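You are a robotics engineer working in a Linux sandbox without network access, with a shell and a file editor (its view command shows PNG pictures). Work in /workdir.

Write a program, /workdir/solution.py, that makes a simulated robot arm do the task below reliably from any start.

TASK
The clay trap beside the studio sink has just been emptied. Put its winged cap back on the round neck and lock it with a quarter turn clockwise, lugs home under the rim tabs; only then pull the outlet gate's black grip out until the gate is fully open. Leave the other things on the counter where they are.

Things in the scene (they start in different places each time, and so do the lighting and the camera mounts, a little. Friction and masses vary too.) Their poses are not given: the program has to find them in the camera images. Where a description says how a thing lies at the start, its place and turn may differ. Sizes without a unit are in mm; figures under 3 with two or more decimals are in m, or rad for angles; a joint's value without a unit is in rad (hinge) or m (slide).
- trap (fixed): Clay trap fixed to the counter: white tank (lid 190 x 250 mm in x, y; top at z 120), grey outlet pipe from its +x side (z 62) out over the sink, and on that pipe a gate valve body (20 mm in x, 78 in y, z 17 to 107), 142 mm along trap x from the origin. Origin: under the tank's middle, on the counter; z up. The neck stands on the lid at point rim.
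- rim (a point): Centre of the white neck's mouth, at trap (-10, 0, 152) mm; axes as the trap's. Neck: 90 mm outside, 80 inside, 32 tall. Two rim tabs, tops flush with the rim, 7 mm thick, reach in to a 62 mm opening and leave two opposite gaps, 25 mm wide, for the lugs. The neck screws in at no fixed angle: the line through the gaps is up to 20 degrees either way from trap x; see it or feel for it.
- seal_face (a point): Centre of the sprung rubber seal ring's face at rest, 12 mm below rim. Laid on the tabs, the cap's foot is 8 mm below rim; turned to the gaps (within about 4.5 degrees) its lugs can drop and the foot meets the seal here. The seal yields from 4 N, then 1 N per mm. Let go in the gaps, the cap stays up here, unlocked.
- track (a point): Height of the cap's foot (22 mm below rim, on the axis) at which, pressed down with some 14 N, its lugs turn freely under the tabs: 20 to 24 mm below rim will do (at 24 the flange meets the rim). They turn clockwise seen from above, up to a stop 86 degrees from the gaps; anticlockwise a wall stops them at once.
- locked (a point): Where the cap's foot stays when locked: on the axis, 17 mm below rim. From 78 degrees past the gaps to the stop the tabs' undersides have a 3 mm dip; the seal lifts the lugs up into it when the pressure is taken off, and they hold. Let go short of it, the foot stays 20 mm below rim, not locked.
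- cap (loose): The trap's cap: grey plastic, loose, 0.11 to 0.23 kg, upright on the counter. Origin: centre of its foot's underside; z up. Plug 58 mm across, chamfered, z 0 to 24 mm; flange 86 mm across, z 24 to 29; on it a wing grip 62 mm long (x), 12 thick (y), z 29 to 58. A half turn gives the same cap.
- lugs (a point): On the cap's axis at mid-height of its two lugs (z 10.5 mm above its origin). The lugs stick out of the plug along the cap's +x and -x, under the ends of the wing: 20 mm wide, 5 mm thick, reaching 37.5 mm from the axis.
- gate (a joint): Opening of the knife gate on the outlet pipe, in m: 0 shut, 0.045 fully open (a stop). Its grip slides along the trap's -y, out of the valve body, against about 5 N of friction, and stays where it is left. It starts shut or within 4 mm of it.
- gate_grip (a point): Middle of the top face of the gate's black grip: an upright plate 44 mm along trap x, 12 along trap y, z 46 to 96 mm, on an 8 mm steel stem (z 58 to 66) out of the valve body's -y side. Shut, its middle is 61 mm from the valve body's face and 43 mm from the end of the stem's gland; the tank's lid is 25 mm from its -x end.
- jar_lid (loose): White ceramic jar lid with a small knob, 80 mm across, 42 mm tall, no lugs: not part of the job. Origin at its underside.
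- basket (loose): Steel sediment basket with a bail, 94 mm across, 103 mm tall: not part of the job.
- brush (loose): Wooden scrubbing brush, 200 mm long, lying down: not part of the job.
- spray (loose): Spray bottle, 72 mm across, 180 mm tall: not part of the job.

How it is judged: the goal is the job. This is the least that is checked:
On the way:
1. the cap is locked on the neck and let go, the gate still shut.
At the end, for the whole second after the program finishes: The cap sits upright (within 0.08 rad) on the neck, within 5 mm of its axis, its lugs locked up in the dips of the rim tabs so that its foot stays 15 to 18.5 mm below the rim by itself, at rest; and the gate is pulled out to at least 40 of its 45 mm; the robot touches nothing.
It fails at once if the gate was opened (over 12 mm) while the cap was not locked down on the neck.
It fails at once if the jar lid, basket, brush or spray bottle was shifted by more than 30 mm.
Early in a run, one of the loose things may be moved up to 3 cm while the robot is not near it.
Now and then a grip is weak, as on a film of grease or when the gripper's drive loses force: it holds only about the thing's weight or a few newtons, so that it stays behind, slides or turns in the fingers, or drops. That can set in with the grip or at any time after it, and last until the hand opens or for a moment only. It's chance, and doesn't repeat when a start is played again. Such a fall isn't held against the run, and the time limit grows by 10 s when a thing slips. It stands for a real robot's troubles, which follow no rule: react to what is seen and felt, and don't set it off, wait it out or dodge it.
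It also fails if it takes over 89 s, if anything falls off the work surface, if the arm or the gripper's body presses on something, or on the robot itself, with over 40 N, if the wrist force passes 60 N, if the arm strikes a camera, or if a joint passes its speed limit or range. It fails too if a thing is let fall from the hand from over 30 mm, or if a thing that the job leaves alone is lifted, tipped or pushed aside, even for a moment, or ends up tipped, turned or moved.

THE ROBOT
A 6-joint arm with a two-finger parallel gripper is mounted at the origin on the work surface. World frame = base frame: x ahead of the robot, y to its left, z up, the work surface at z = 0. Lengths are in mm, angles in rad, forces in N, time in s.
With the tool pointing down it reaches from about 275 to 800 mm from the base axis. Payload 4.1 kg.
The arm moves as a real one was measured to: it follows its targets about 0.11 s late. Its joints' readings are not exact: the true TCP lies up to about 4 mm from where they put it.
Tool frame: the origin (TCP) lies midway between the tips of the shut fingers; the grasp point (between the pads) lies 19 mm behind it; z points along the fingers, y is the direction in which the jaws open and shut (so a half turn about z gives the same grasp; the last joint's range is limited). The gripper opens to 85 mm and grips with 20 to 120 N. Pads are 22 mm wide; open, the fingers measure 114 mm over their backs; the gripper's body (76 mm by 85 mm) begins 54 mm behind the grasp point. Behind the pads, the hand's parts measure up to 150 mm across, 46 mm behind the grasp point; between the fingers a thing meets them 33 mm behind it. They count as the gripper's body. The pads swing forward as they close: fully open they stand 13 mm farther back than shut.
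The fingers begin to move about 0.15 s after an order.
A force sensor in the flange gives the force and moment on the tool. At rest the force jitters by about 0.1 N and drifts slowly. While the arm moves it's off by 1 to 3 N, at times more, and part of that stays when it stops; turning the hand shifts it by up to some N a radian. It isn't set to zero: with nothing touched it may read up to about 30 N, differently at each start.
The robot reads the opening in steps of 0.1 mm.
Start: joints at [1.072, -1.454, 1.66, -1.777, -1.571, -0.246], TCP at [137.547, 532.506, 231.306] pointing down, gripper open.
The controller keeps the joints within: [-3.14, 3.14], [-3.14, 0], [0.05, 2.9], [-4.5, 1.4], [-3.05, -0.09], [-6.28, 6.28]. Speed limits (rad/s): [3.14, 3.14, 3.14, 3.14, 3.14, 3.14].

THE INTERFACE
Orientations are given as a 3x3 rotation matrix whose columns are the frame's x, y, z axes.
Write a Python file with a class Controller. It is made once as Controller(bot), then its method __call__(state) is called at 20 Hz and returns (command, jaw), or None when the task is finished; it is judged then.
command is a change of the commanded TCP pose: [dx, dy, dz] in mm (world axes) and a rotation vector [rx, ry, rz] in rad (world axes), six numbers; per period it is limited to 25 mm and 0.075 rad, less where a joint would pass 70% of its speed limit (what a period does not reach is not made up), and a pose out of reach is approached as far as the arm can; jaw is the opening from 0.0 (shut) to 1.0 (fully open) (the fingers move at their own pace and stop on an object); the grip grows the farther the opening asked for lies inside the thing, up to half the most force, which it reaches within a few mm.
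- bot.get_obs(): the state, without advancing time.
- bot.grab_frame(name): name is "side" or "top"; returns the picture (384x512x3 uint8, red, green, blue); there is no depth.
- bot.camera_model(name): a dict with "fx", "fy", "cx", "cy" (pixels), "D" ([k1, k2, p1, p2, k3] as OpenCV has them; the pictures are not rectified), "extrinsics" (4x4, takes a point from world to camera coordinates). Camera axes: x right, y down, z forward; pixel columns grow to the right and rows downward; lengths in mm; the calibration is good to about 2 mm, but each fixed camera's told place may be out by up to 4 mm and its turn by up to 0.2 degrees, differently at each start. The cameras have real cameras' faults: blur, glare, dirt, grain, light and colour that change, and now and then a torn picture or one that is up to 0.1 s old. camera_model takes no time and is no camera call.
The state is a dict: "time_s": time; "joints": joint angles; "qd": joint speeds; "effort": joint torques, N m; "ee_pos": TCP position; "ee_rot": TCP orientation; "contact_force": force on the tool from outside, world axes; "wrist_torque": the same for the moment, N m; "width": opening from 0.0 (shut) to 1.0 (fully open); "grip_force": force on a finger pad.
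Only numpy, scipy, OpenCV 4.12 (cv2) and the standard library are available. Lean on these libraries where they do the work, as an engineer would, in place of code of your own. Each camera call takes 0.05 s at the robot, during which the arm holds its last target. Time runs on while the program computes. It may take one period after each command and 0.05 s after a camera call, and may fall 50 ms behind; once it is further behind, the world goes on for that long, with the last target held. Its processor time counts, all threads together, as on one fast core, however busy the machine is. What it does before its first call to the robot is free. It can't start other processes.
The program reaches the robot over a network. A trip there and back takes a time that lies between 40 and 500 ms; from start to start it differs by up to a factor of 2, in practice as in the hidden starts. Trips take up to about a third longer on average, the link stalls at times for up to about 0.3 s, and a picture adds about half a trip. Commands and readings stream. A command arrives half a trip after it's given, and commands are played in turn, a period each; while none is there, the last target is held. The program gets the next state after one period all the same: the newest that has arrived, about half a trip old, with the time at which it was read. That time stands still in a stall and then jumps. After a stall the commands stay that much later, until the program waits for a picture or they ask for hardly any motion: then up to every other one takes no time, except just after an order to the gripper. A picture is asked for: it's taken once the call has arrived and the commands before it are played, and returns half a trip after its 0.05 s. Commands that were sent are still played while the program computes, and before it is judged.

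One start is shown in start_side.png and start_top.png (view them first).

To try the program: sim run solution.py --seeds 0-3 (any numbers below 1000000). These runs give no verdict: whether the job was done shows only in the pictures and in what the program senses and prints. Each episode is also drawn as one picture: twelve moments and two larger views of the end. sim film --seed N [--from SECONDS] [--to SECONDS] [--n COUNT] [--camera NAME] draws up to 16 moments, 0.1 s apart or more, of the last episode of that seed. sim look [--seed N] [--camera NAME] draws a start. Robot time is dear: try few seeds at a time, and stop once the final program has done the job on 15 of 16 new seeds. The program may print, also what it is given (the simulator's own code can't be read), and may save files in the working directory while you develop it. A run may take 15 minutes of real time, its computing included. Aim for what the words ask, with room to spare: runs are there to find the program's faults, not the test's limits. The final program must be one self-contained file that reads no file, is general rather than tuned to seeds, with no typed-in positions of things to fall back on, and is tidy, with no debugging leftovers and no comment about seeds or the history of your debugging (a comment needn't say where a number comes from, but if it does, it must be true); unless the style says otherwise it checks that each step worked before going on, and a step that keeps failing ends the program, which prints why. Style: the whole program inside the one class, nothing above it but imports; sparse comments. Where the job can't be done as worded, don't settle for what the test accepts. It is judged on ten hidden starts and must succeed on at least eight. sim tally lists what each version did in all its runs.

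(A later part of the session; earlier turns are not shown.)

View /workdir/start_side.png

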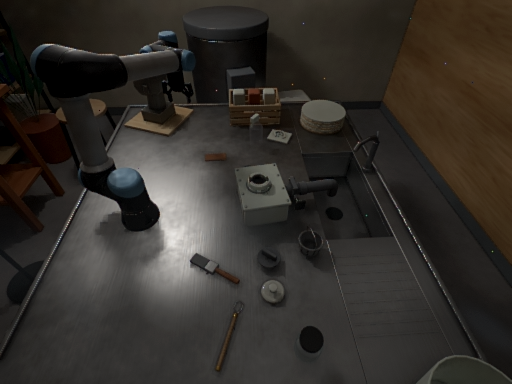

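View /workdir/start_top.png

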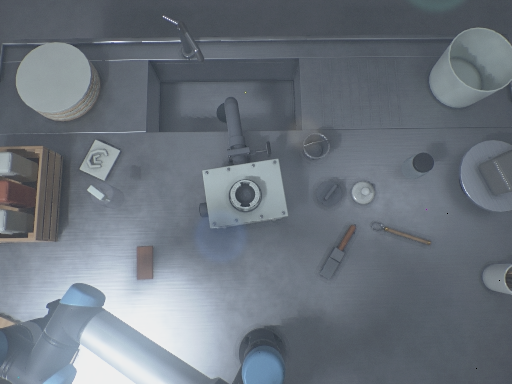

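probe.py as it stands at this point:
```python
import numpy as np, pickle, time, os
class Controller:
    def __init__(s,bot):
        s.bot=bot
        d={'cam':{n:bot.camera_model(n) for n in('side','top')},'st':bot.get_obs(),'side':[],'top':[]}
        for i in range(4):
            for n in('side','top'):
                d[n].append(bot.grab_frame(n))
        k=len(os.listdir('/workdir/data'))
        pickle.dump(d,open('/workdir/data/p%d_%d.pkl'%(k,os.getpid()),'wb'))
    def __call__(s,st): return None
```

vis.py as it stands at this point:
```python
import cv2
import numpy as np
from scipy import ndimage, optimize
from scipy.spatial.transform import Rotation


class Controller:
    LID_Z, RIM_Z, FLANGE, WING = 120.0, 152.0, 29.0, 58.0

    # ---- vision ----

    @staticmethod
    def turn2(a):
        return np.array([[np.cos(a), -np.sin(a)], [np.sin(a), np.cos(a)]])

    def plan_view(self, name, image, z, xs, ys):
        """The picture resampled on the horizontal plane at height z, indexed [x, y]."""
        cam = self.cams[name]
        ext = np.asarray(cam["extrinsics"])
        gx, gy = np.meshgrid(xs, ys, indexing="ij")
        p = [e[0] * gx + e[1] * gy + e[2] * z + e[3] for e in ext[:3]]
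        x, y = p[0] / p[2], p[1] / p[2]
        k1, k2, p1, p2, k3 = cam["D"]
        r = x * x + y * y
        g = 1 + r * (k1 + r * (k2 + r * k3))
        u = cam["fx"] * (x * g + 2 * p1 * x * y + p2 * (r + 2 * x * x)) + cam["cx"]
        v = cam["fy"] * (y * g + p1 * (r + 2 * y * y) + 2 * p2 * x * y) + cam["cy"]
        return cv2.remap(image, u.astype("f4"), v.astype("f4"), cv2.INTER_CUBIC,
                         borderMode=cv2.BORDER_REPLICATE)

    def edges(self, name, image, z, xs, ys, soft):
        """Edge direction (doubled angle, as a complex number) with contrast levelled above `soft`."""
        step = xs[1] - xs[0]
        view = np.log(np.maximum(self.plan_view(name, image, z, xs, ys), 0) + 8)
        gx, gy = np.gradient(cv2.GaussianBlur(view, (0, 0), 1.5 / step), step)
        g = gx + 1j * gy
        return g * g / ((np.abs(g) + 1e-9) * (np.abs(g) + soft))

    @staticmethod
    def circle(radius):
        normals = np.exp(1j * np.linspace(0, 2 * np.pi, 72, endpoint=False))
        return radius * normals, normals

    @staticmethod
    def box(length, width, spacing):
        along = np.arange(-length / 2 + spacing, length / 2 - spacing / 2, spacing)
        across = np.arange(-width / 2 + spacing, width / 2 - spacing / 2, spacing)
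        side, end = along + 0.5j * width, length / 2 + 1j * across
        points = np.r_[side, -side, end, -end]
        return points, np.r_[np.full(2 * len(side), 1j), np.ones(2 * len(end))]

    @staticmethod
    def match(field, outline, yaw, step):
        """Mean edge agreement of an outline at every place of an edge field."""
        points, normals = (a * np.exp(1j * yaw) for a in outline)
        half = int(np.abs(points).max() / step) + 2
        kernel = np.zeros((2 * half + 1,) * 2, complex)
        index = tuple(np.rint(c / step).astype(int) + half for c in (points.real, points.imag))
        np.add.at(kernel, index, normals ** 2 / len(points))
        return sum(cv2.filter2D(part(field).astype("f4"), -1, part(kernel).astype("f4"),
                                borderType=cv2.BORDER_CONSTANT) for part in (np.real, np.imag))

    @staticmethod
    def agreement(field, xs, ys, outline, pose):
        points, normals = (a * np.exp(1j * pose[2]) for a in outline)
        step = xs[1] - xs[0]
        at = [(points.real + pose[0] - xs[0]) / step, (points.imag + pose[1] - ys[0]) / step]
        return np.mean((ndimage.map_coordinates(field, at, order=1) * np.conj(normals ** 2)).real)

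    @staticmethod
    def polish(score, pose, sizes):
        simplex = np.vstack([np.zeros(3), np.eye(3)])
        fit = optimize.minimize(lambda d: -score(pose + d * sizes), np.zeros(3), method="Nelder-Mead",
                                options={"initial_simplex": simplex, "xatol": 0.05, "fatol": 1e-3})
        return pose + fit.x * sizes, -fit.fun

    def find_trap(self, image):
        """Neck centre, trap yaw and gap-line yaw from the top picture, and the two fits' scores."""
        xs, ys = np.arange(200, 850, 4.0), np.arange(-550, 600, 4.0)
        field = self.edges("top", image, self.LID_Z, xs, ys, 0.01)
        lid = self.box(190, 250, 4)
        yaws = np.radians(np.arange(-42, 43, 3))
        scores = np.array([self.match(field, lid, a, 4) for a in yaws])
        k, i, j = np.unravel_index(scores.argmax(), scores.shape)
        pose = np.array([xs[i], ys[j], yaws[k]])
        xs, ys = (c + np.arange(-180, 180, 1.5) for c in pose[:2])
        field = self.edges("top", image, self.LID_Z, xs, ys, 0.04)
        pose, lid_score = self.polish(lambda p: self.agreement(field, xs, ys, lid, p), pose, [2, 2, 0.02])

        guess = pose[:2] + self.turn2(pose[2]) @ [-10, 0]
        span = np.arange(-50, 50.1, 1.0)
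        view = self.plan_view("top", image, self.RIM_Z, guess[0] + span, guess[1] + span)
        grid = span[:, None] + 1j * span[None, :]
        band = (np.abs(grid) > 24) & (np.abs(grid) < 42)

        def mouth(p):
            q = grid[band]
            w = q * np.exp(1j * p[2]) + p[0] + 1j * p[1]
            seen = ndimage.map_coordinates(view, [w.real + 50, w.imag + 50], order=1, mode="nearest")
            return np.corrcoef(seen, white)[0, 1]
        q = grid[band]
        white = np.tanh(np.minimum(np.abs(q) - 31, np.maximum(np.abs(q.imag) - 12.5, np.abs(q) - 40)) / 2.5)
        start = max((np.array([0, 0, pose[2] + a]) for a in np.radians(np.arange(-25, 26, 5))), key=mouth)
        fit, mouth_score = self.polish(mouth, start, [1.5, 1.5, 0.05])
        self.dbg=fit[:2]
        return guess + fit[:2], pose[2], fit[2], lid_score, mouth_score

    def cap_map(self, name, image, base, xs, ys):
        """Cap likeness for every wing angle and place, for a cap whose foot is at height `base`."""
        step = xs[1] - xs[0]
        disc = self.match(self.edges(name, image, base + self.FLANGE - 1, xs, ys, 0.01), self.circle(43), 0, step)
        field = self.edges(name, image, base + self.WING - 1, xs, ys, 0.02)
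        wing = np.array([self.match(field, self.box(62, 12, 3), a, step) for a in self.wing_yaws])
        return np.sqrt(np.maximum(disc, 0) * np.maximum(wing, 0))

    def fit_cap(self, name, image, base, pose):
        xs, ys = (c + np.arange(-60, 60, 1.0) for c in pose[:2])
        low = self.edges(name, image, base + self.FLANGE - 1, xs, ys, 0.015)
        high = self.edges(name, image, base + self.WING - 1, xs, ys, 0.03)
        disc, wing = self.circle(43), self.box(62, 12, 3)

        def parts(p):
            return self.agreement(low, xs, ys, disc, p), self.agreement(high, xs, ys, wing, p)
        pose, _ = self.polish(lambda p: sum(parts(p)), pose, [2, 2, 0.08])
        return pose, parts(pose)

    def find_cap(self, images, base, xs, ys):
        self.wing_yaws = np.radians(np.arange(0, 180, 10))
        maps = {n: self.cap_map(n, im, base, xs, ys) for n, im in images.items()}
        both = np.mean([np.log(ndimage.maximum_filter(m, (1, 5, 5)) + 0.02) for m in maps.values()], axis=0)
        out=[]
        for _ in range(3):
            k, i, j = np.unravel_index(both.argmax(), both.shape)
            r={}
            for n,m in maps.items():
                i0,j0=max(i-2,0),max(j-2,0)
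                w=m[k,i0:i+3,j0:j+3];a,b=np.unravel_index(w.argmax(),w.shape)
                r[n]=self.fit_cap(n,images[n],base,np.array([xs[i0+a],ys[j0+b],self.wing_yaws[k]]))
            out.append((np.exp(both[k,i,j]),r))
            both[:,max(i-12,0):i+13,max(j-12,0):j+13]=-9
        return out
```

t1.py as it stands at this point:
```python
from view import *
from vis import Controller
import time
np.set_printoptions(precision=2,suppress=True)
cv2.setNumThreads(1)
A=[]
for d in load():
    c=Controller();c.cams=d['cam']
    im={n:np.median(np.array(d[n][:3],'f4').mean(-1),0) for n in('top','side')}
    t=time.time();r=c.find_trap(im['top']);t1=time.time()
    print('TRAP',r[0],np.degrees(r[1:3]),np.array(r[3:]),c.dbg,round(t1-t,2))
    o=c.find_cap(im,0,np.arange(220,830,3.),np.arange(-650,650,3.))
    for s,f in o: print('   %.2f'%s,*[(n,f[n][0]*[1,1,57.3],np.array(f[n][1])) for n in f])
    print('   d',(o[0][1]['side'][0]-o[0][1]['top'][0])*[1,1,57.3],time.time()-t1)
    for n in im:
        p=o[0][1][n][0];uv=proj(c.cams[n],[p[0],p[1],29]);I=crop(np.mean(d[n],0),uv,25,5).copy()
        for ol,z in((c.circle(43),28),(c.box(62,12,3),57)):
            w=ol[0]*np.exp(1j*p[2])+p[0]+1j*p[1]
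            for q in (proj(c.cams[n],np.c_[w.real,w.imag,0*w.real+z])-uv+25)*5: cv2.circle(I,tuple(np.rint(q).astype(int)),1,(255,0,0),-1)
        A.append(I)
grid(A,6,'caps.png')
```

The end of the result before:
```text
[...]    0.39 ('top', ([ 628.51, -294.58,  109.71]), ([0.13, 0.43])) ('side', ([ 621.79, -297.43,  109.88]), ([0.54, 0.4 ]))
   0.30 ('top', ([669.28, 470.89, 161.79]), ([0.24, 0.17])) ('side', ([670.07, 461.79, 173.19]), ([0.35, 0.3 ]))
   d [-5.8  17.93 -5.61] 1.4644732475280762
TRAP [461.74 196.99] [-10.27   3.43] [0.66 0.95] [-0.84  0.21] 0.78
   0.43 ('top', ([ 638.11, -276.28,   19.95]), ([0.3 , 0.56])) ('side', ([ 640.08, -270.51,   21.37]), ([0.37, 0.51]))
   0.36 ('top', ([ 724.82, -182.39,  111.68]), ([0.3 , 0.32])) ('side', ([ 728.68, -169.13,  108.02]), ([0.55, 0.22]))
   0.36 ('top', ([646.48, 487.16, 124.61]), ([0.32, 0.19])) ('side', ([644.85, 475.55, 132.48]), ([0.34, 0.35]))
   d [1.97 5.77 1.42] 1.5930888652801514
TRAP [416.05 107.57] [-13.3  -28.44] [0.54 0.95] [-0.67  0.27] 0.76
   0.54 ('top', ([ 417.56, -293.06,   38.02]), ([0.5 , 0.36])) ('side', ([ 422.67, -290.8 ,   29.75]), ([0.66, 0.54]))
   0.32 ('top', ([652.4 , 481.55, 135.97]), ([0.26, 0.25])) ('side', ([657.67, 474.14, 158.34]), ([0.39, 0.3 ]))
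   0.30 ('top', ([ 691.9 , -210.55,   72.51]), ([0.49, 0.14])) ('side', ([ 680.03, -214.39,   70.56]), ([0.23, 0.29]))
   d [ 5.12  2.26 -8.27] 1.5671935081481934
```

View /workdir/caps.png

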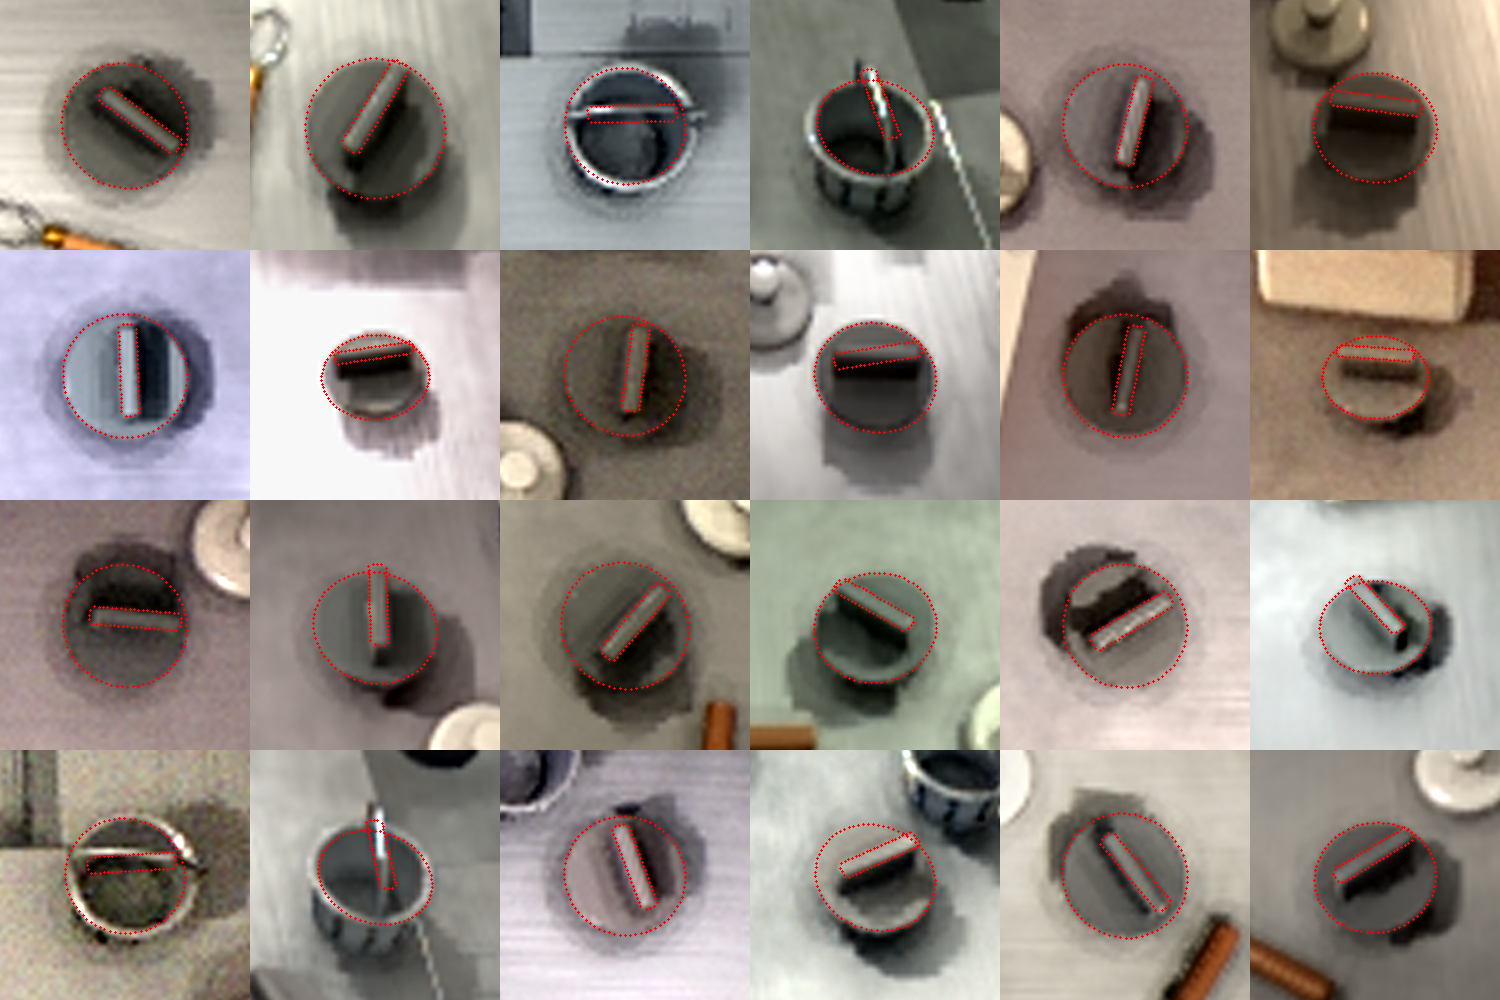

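```bash
cd /workdir; sed -i 's/range(4)/range(3)/' probe.py; sim run probe.py --seeds 12-35 | grep -c ran
python3 - <<'E'
s=open('vis.py').read()
a=s.index('    def edges(');b=s.index('    @staticmethod\n    def circle')
s=s[:a]+'''    def edges(self, name, image, z, xs, ys, soft):
        """Brightness gradient on a plane, as complex numbers that level off at 1 above `soft`."""
        step = float(xs[1] - xs[0])
        view = np.log(np.maximum(self.plan_view(name, image, z, xs, ys), 0) + 8)
        gx, gy = np.gradient(cv2.GaussianBlur(view, (0, 0), 1.5 / step), step)
        return (gx + 1j * gy) / (np.hypot(gx, gy) + soft)

    @staticmethod
    def unsigned(field):
        """Doubles the angles, so that dark-to-light and light-to-dark edges look alike."""
        return field * field / (np.abs(field) + 1e-6)

'''+s[b:]
s=s.replace('''        normals = np.exp(1j * np.linspace(0, 2 * np.pi, 72, endpoint=False))
        return radius * normals, normals''','''        outward = np.exp(1j * np.linspace(0, 2 * np.pi, 72, endpoint=False))
        return radius * outward, -outward, 2''')
s=s.replace("def box(length, width, spacing)","def box(length, width, spacing, power)")
s=s.replace("return points, np.r_[np.full(2 * len(side), 1j), np.ones(2 * len(end))]","return points, np.repeat([-1j, 1j, -1, 1], [len(side)] * 2 + [len(end)] * 2), power")
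s=s.replace("for a in outline)","for a in outline[:2])").replace("normals ** 2","normals ** outline[2]")
s=s.replace('field = self.edges("top", image, self.LID_Z, xs, ys, 0.01)','field = self.unsigned(self.edges("top", image, self.LID_Z, xs, ys, 0.01))')
s=s.replace('field = self.edges("top", image, self.LID_Z, xs, ys, 0.04)','field = self.unsigned(self.edges("top", image, self.LID_Z, xs, ys, 0.04))')
s=s.replace("self.box(190, 250, 4)","self.box(190, 250, 4, 2)").replace("self.box(62, 12, 3)","self.box(60, 9, 3, 1)")
s=s.replace("self.match(self.edges(name, image, base + self.FLANGE - 1, xs, ys, 0.01), ","self.match(self.unsigned(self.edges(name, image, base + self.FLANGE - 1, xs, ys, 0.01)), ")
s=s.replace("low = self.edges(name, image, base + self.FLANGE - 1, xs, ys, 0.015)","low = self.unsigned(self.edges(name, image, base + self.FLANGE - 1, xs, ys, 0.015))")
s=s.replace('''        return pose, parts(pose)
''','''        view = np.log(np.maximum(self.plan_view(name, image, base + self.FLANGE, xs, ys), 0) + 8)
        rays = np.outer(self.circle(1)[0], np.arange(22, 58))
        rays = ndimage.map_coordinates(view, [rays.real + pose[0] - xs[0], rays.imag + pose[1] - ys[0]], order=1, mode="nearest")
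        rim = np.median((rays[:, 6:-6] - np.maximum(rays[:, :-12], rays[:, 12:])).max(axis=1))
        return pose, (*parts(pose), rim)
''')
open('vis.py','w').write(s)
s=open('t1.py').read()
s=s.replace("c.box(62,12,3)","c.box(60,9,3,1)").replace("grid(A,6,'caps.png')","grid(A[:36],6,'caps.png');grid(A[36:],6,'caps2.png')")
s=s.replace("for s,f in o:","for s,f in o[:2]:").replace("[n][0]*[1,1,57.3],np","[n][0].dot(np.diag([1,1,57.3])).round(),np")
open('t1.py','w').write(s)
E
python3 t1.py | sed 's/array//g; s/[][(),]//g; s/  */ /g'
```

View /workdir/caps.png

View /workdir/caps2.png

```text
24
TRAP 478.74 49.41 -13.87 -4.67 0.63 0.93 0.14 -0.12 0.79
 0.66 'top' 485. -432. 50. 0.58 0.64 0. 'side' 481. -435. 52. 0.68 0.63 0.04
 0.41 'top' 467. -162. -0. 0.59 0.22 0.04 'side' 458. -173. 10. 0.49 0.26 0.05
 d -4.14 -2.13 1.22 1.7600886821746826
TRAP 369.68 251.98 13.26 8.97 0.47 0.96 0.82 1.02 0.78
 0.59 'top' 691. -215. 90. 0.53 0.5 0.18 'side' 694. -206. 89. 0.62 0.65 0.36
 0.45 'top' 524. -170. 146. 0.28 0.57 0.02 'side' 533. -184. 145. 0.43 0.5 0.03
 d 2.56 8.89 -1.46 1.488908290863037
TRAP 480.63 86.77 2.37 -10.43 0.58 0.97 -0.23 0.27 0.78
 0.53 'top' 502. -264. 165. 0.34 0.64 0.03 'side' 501. -262. 165. 0.58 0.57 0.06
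 0.39 'top' 754. -226. 170. 0.56 0.61 0.17 'side' 744. -229. 170. 0.34 0.16 0.04
 d -0.11 1.81 -0.29 1.5134432315826416
TRAP 445.28 252.33 -5.82 -23.73 0.53 0.97 0.49 1.13 0.78
 0.51 'top' 476. -75. 0. 0.5 0.61 0.05 'side' 477. -74. 3. 0.61 0.32 0.03
 0.35 'top' 677. 537. 12. 0.27 0.3 0.1 'side' 669. 525. 5. 0.3 0.41 0.03
 d 1.05 0.13 3.32 1.4919869899749756
TRAP 505.67 31.91 -11.77 -28.71 0.71 0.97 -0.04 0.04 0.78
 0.52 'top' 582. -298. 173. 0.3 0.55 0.04 'side' 579. -296. 171. 0.74 0.52 0.04
 0.41 'top' 512. -214. 3. 0.57 0.16 0.06 'side' 509. -222. 5. 0.45 0.23 0.04
 d -2.68 1.84 -1.42 1.5799367427825928
TRAP 483.24 115.98 -12.26 -25.54 0.66 0.95 0.09 0.1 0.77
 0.58 'top' 476. -90. 168. 0.56 0.6 0.02 'side' 477. -90. 166. 0.47 0.52 0.08
 0.38 'top' 646. 530. 68. 0.27 0.36 0.05 'side' 657. 526. 72. 0.39 0.44 0.07
 d 0.77 -0.29 -2.24 1.597956895828247
TRAP 477.69 107.57 -3.42 -10.21 0.58 0.96 -0.21 0.23 0.78
 0.53 'top' 559. -301. 86. 0.44 0.59 0.03 'side' 561. -297. 84. 0.42 0.5 0.02
 0.39 'top' 620. -385. 143. 0.54 0.18 0.05 'side' 625. -395. 152. 0.55 0.27 0.09
 d 1.75 4.13 -1.33 1.6466951370239258
TRAP 466.7 319.69 -7.79 4.48 0.64 0.97 0.34 0.39 0.8
 0.58 'top' 426. -286. 139. 0.4 0.61 0.02 'side' 424. -285. 139. 0.68 0.54 0.02
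 0.33 'top' 670. 502. 140. 0.36 0.36 0.05 'side' 675. 492. 130. 0.35 0.18 0.05
 d -2.05 1.78 0.65 1.5008139610290527
TRAP 510.97 116.06 8.23 2.69 0.6 0.95 0.85 -0.05 0.79
 0.58 'top' 483. -159. 122. 0.56 0.67 0.02 'side' 482. -162. 124. 0.53 0.44 0.02
 0.37 'top' 691. -227. 62. 0.41 0.15 0.23 'side' 695. -224. 54. 0.58 0.4 0.22
 d -1.45 -3.26 2.13 1.4969878196716309
TRAP 449.93 173.97 8.24 24.28 0.48 0.97 -0.38 0.24 0.79
 0.51 'top' 734. -198. 83. 0.26 0.59 0.11 'side' 721. -183. 81. 0.5 0.67 0.18
 0.44 'top' 630. -295. 111. 0.2 0.51 0.05 'side' 622. -297. 110. 0.54 0.46 0.02
 d -12.57 15.45 -1.85 1.6067922115325928
TRAP 461.74 196.99 -10.27 3.43 0.66 0.95 -0.84 0.21 0.79
 0.46 'top' 638. -276. 20. 0.31 0.6 0.03 'side' 640. -270. 20. 0.38 0.58 0.04
 0.41 'top' 523. -140. 4. 0.62 0.14 0.04 'side' 516. -145. 4. 0.6 0.19 0.05
 d 2.72 6.2 0.42 1.702883005142212
TRAP 416.05 107.57 -13.3 -28.44 0.54 0.95 -0.67 0.27 0.79
 0.61 'top' 417. -292. 32. 0.48 0.54 0.02 'side' 422. -291. 31. 0.66 0.57 0.02
 0.41 'top' 694. -208. 69. 0.53 0.3 0.17 'side' 680. -214. 69. 0.23 0.54 0.02
 d 5.86 1.58 -0.85 1.4984664916992188
TRAP 465.37 123.6 10.47 18.98 0.63 0.97 0.51 0.33 0.78
 0.59 'top' 491. -463. 23. 0.61 0.57 0.03 'side' 492. -469. 24. 0.56 0.58 0.02
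 0.36 'top' 635. 475. 66. 0.35 0.44 0.03 'side' 644. 453. 72. 0.4 0.39 0.04
 d 0.76 -5.85 0.9 1.4964513778686523
TRAP 475.85 202.78 -9.37 -24.39 0.66 0.96 0.17 0.65 0.77
 0.56 'top' 527. -289. 124. 0.7 0.55 0.03 'side' 522. -289. 126. 0.54 0.48 0.02
 0.34 'top' 725. -221. 165. 0.52 0.5 0.15 'side' 712. -226. 163. 0.35 0.12 0.01
 d -4.68 -0.17 2.11 1.4889774322509766
TRAP 528.4 187.81 -5.99 -26.08 0.47 0.97 0.83 -0.1 0.78
 0.55 'top' 551. -309. 100. 0.51 0.59 0.03 'side' 545. -313. 99. 0.69 0.42 0.03
 0.38 'top' 696. -214. 106. 0.19 0.37 0.08 'side' 698. -206. 95. 0.51 0.48 0.27
 d -6.17 -3.29 -1.28 1.5385923385620117
TRAP 554.71 273.48 -13.19 -19.4 0.59 0.97 0.74 0.23 0.78
 0.60 'top' 527. -291. 9. 0.7 0.55 0.02 'side' 526. -295. 10. 0.57 0.57 0.03
 0.36 'top' 506. -195. -10. 0.45 0.2 0.06 'side' 504. -210. 2. 0.59 0.14 0.02
 d -0.95 -4.22 0.76 1.5804674625396729
TRAP 532.19 51.39 -4.32 9.08 0.61 0.96 0.55 0.27 0.78
 0.55 'top' 591. -382. 112. 0.65 0.59 0.03 'side' 596. -382. 113. 0.35 0.55 0.02
 0.38 'top' 671. -229. 104. 0.51 0.39 0.11 'side' 683. -214. 98. 0.15 0.49 0.07
 d 4.22 0.43 1.79 1.503413438796997
TRAP 456. 77.65 -3.68 1.1 0.68 0.96 -0.21 0.04 0.78
 0.54 'top' 465. -401. 84. 0.36 0.56 0.04 'side' 469. -406. 82. 0.65 0.48 0.04
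 0.33 'top' 434. -176. 3. 0.69 0.13 0.06 'side' 443. -189. 7. 0.3 0.19 0.04
 d 4.17 -4.92 -1.08 1.5666050910949707
TRAP 535.31 219.57 -11.63 -9.35 0.61 0.95 0.21 2.08 0.78
 0.56 'top' 411. -235. 55. 0.37 0.65 0.03 'side' 410. -233. 55. 0.63 0.58 0.05
 0.40 'top' 715. -178. 49. 0.31 0.22 0.17 'side' 710. -165. 54. 0.61 0.51 0.25
 d -0.31 2.08 0.81 1.6166563034057617
TRAP 382.31 247.01 -12.34 -11.05 0.7 0.97 0.37 1.2 0.81
 0.57 'top' 498. -159. 152. 0.63 0.65 0.02 'side' 497. -163. 154. 0.4 0.48 0.02
 0.36 'top' 732. -193. 51. 0.35 0.2 0.07 'side' 736. -194. 46. 0.32 0.57 0.16
 d -0.89 -4.31 2.31 1.5306830406188965
TRAP 371.72 244.16 0.77 18.88 0.69 0.95 -0.81 0.52 0.76
 0.62 'top' 404. -227. 141. 0.7 0.62 0.03 'side' 406. -229. 141. 0.5 0.54 0.02
 0.36 'top' 497. -372. 151. 0.64 0.2 0.07 'side' 501. -391. 154. 0.67 0.1 0.06
 d 1.43 -1.52 0.43 1.456101655960083
TRAP 541.72 232.13 -11.62 -26.97 0.55 0.97 0. 0.41 0.76
 0.60 'top' 490. -240. 74. 0.49 0.6 0.02 'side' 486. -248. 70. 0.56 0.59 0.04
 0.35 'top' 349. -140. -1. 0.25 0.23 0.02 'side' 352. -145. -4. 0.59 0.16 0.07
 d -4.26 -7.9 -4.12 1.489015817642212
TRAP 461.14 131.32 4.15 16.84 0.5 0.96 -0.61 0.17 0.79
 0.59 'top' 534. -287. 18. 0.44 0.6 0.03 'side' 532. -287. 19. 0.71 0.49 0.04
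 0.44 'top' 686. -206. 85. 0.2 0.36 0.13 'side' 677. -192. 70. 0.73 0.51 0.1 
 d -1.17 -0.28 1.09 1.500767707824707
TRAP 465.38 106.68 -11.36 -22.08 0.53 0.97 0.2 -0.05 0.8
 0.58 'top' 536. -279. 103. 0.66 0.5 0.03 'side' 531. -278. 106. 0.65 0.48 0.02
 0.31 'top' 670. 510. 24. 0.34 0.24 0.04 'side' 673. 497. 15. 0.29 0.37 0.05
 d -5.33 1.02 2.79 1.4861562252044678
TRAP 559.35 81.14 0.74 -15.58 0.57 0.97 0.3 0.54 0.78
 0.60 'top' 564. -125. 72. 0.45 0.64 0.03 'side' 567. -137. 73. 0.51 0.7 0.05
 0.41 'top' 704. -202. 170. 0.54 0.47 0.19 'side' 706. -190. 167. 0.69 0.08 0.34
 d 3.7 -11.93 1. 1.5795791149139404
TRAP 444.65 39.89 -3.71 7.99 0.54 0.96 0.41 0.36 0.77
 0.56 'top' 605. -279. 149. 0.7 0.49 0.03 'side' 609. -277. 149. 0.48 0.53 0.04
 0.37 'top' 408. -158. -1. 0.47 0.13 0.06 'side' 413. -166. 11. 0.61 0.18 0.03
 d 3.31 1.93 0.02 1.607348918914795
TRAP 487.13 191.72 6.1 -7.2 0.66 0.95 -0.45 0.19 0.79
 0.56 'top' 567. -366. 72. 0.52 0.62 0.02 'side' 574. -369. 72. 0.51 0.55 0.02
 0.35 'top' 710. -210. 145. 0.59 0.38 0.21 'side' 721. -192. 141. 0.54 0.11 0.14
 d 6.98 -2.7 0.03 1.457777500152588
TRAP 515.52 239.91 -5.1 -17.04 0.52 0.96 0.28 0.5 0.79
 0.57 'top' 602. -314. 54. 0.58 0.59 0.04 'side' 595. -313. 53. 0.4 0.6 0.03
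 0.36 'top' 701. -223. 133. 0.62 0.47 0.14 'side' 696. -218. 141. 0.21 0.19 0.06
 d -6.33 1.38 -1.69 1.4986703395843506
TRAP 489.63 162.41 -13.43 5.03 0.54 0.97 0.07 0.76 0.78
 0.59 'top' 628. -251. 81. 0.58 0.61 0.04 'side' 629. -255. 80. 0.58 0.49 0.04
 0.35 'top' 747. -272. 120. 0.71 0.22 0.08 'side' 760. -257. 103. 0.21 0.44 0.06
 d 0.73 -4.79 -1.52 1.4852323532104492
TRAP 551.31 141.72 -6.53 -11.14 0.54 0.96 0.21 0.04 0.79
 0.57 'top' 552. -61. 116. 0.55 0.67 0.03 'side' 551. -62. 112. 0.4 0.58 0.03
 0.34 'top' 669. -223. 119. 0.52 0.42 0.19 'side' 679. -206. 111. 0.24 0.34 0.02
 d -1.1 -1. -3.94 1.5143330097198486
TRAP 503.59 75.64 3.04 -12.29 0.61 0.96 0.56 0.22 0.78
 0.60 'top' 459. -374. 50. 0.62 0.6 0.03 'side' 462. -379. 51. 0.53 0.56 0.01
 0.36 'top' 695. -191. 61. 0.35 0.18 0.07 'side' 706. -189. 55. 0.41 0.41 0.19
 d 2.68 -4.95 0.61 2.0480830669403076
TRAP 566.01 133.55 -0.67 -13.62 0.53 0.95 0.03 -0.23 0.8
 0.51 'top' 564. -379. 41. 0.37 0.55 0.04 'side' 555. -382. 41. 0.55 0.47 0.01
 0.30 'top' 673. -205. 130. 0.55 0.17 0.27 'side' 661. -197. 129. 0.32 0.15 0.17
 d -8.71 -3.25 -0.01 1.7892885208129883
TRAP 542.34 115.01 -4.78 1.87 0.52 0.97 0.69 0.31 0.78
 0.54 'top' 437. -119. 16. 0.38 0.64 0.04 'side' 441. -122. 16. 0.54 0.55 0.1 
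 0.37 'top' 673. -225. 142. 0.62 0.34 0.24 'side' 682. -208. 142. 0.62 0.13 0.16
 d 3.79 -3.63 0. 1.6660749912261963
TRAP 412.54 221.23 -7.07 -6.25 0.6 0.94 -0.28 1. 0.79
 0.54 'top' 463. -281. 101. 0.5 0.62 0.02 'side' 462. -286. 105. 0.53 0.49 0.03
 0.39 'top' 700. -248. 23. 0.33 0.23 0.22 'side' 698. -237. 37. 0.44 0.52 0.12
 d -0.64 -4.37 3.8 1.4829411506652832
TRAP 426.89 148.18 4.27 19.96 0.66 0.97 -0.31 0.9 0.78
 0.63 'top' 541. -420. 33. 0.71 0.63 0.03 'side' 542. -416. 33. 0.55 0.57 0.01
 0.36 'top' 480. -130. 1. 0.51 0.13 0.04 'side' 477. -142. 1. 0.64 0.16 0.04
 d 0.68 3.82 -0.37 1.4898526668548584
TRAP 476.16 91.67 12.82 29.15 0.68 0.96 -0.16 -0.38 0.79
 0.55 'top' 535. -293. 81. 0.48 0.59 0.03 'side' 531. -296. 83. 0.49 0.52 0.02
 0.51 'top' 746. -269. 69. 0.44 0.57 0.3 'side' 734. -252. 68. 0.51 0.48 0.15
 d -3.74 -3.51 2.47 1.4797894954681396
```

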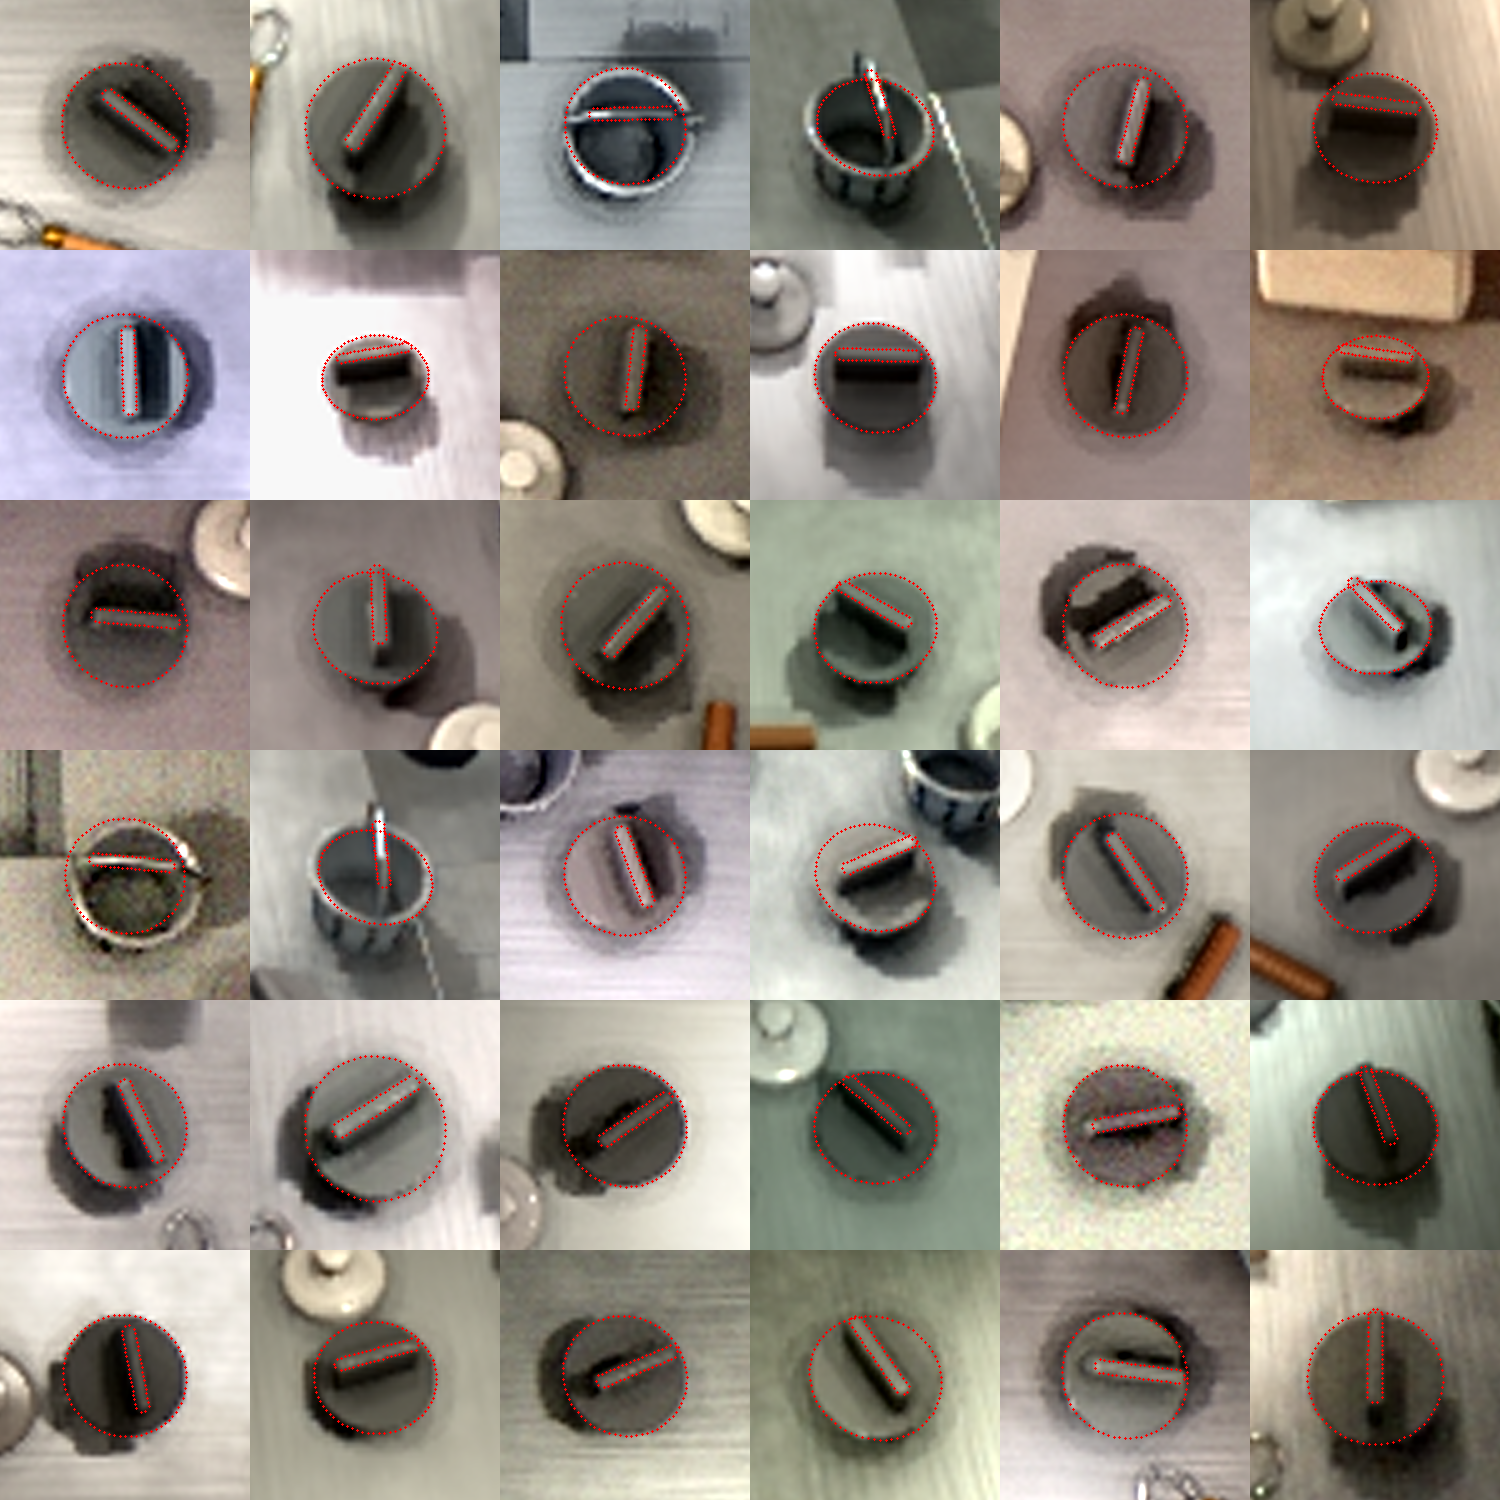

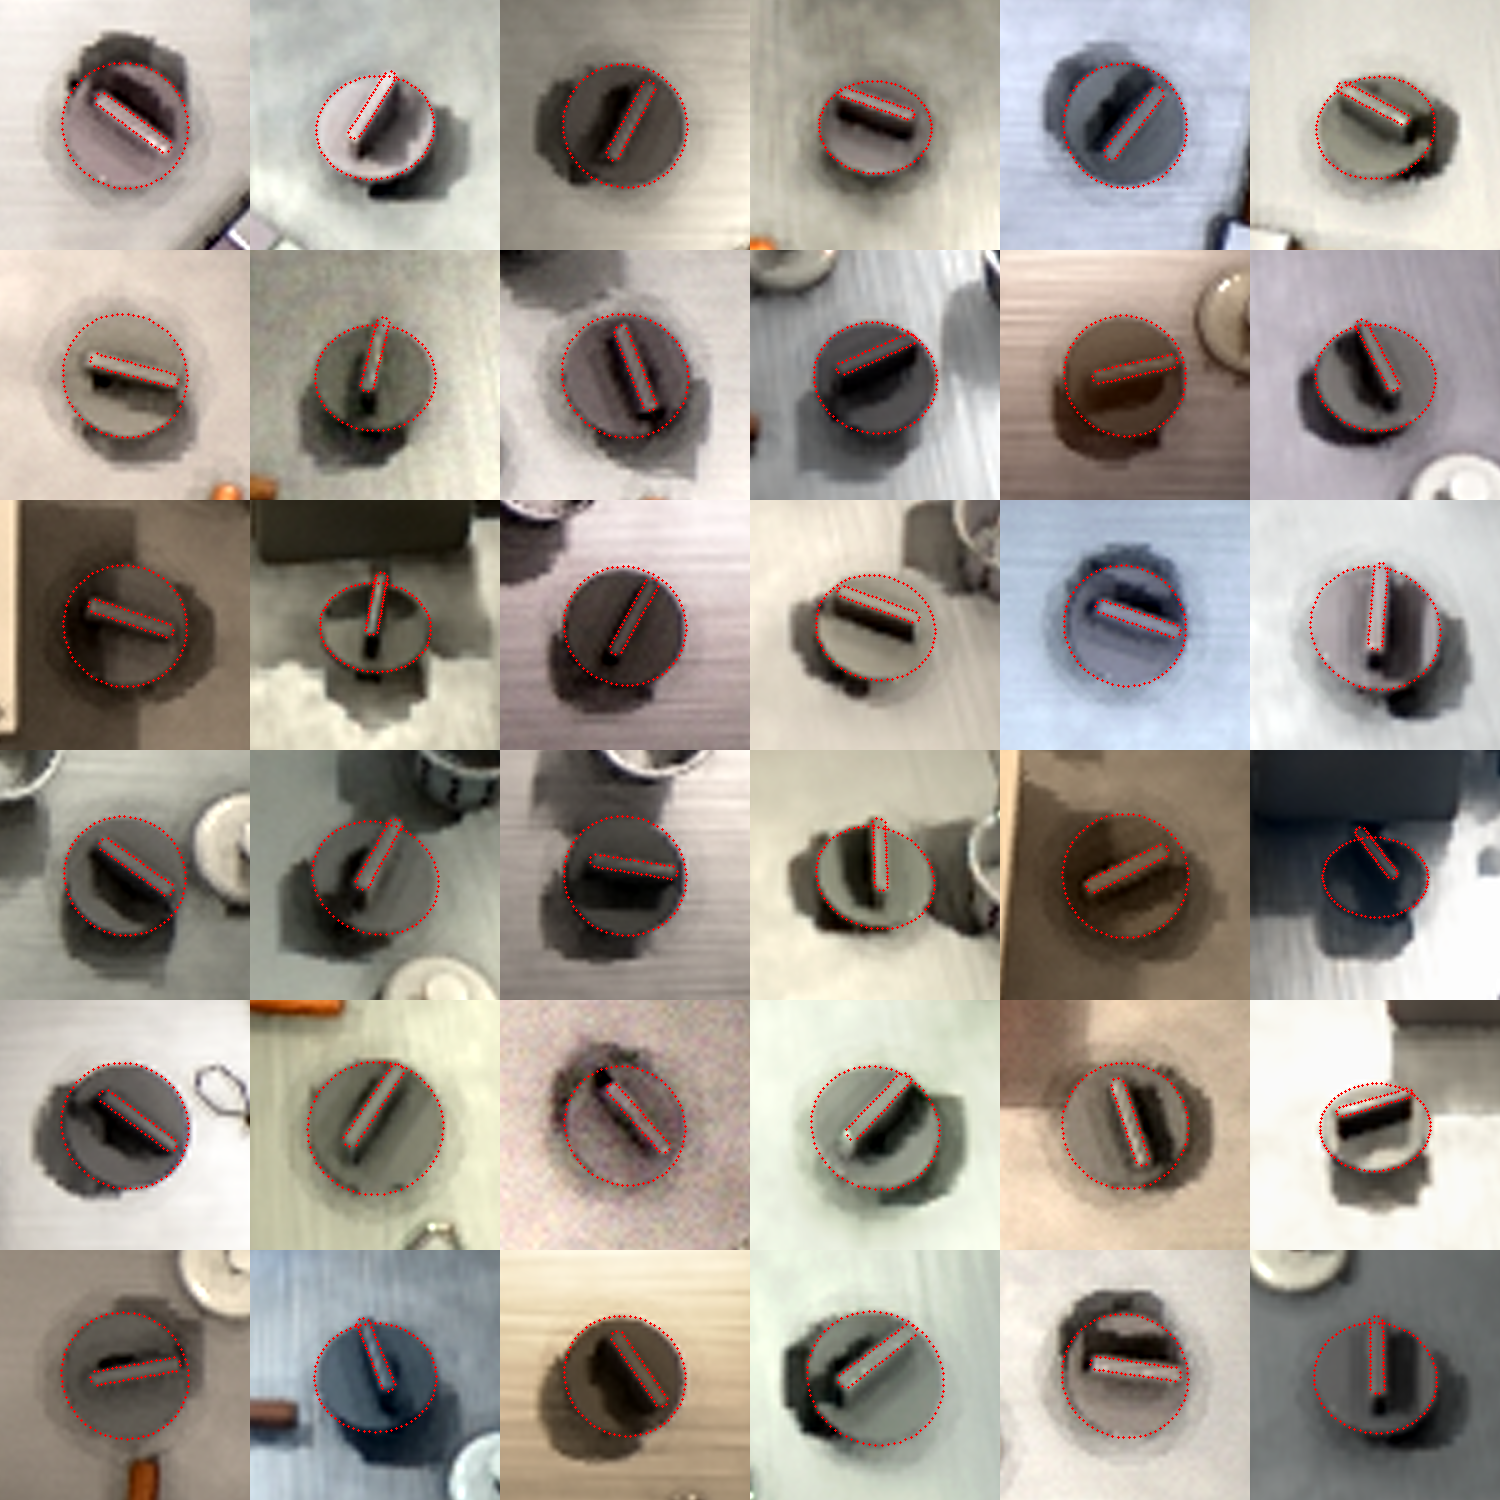

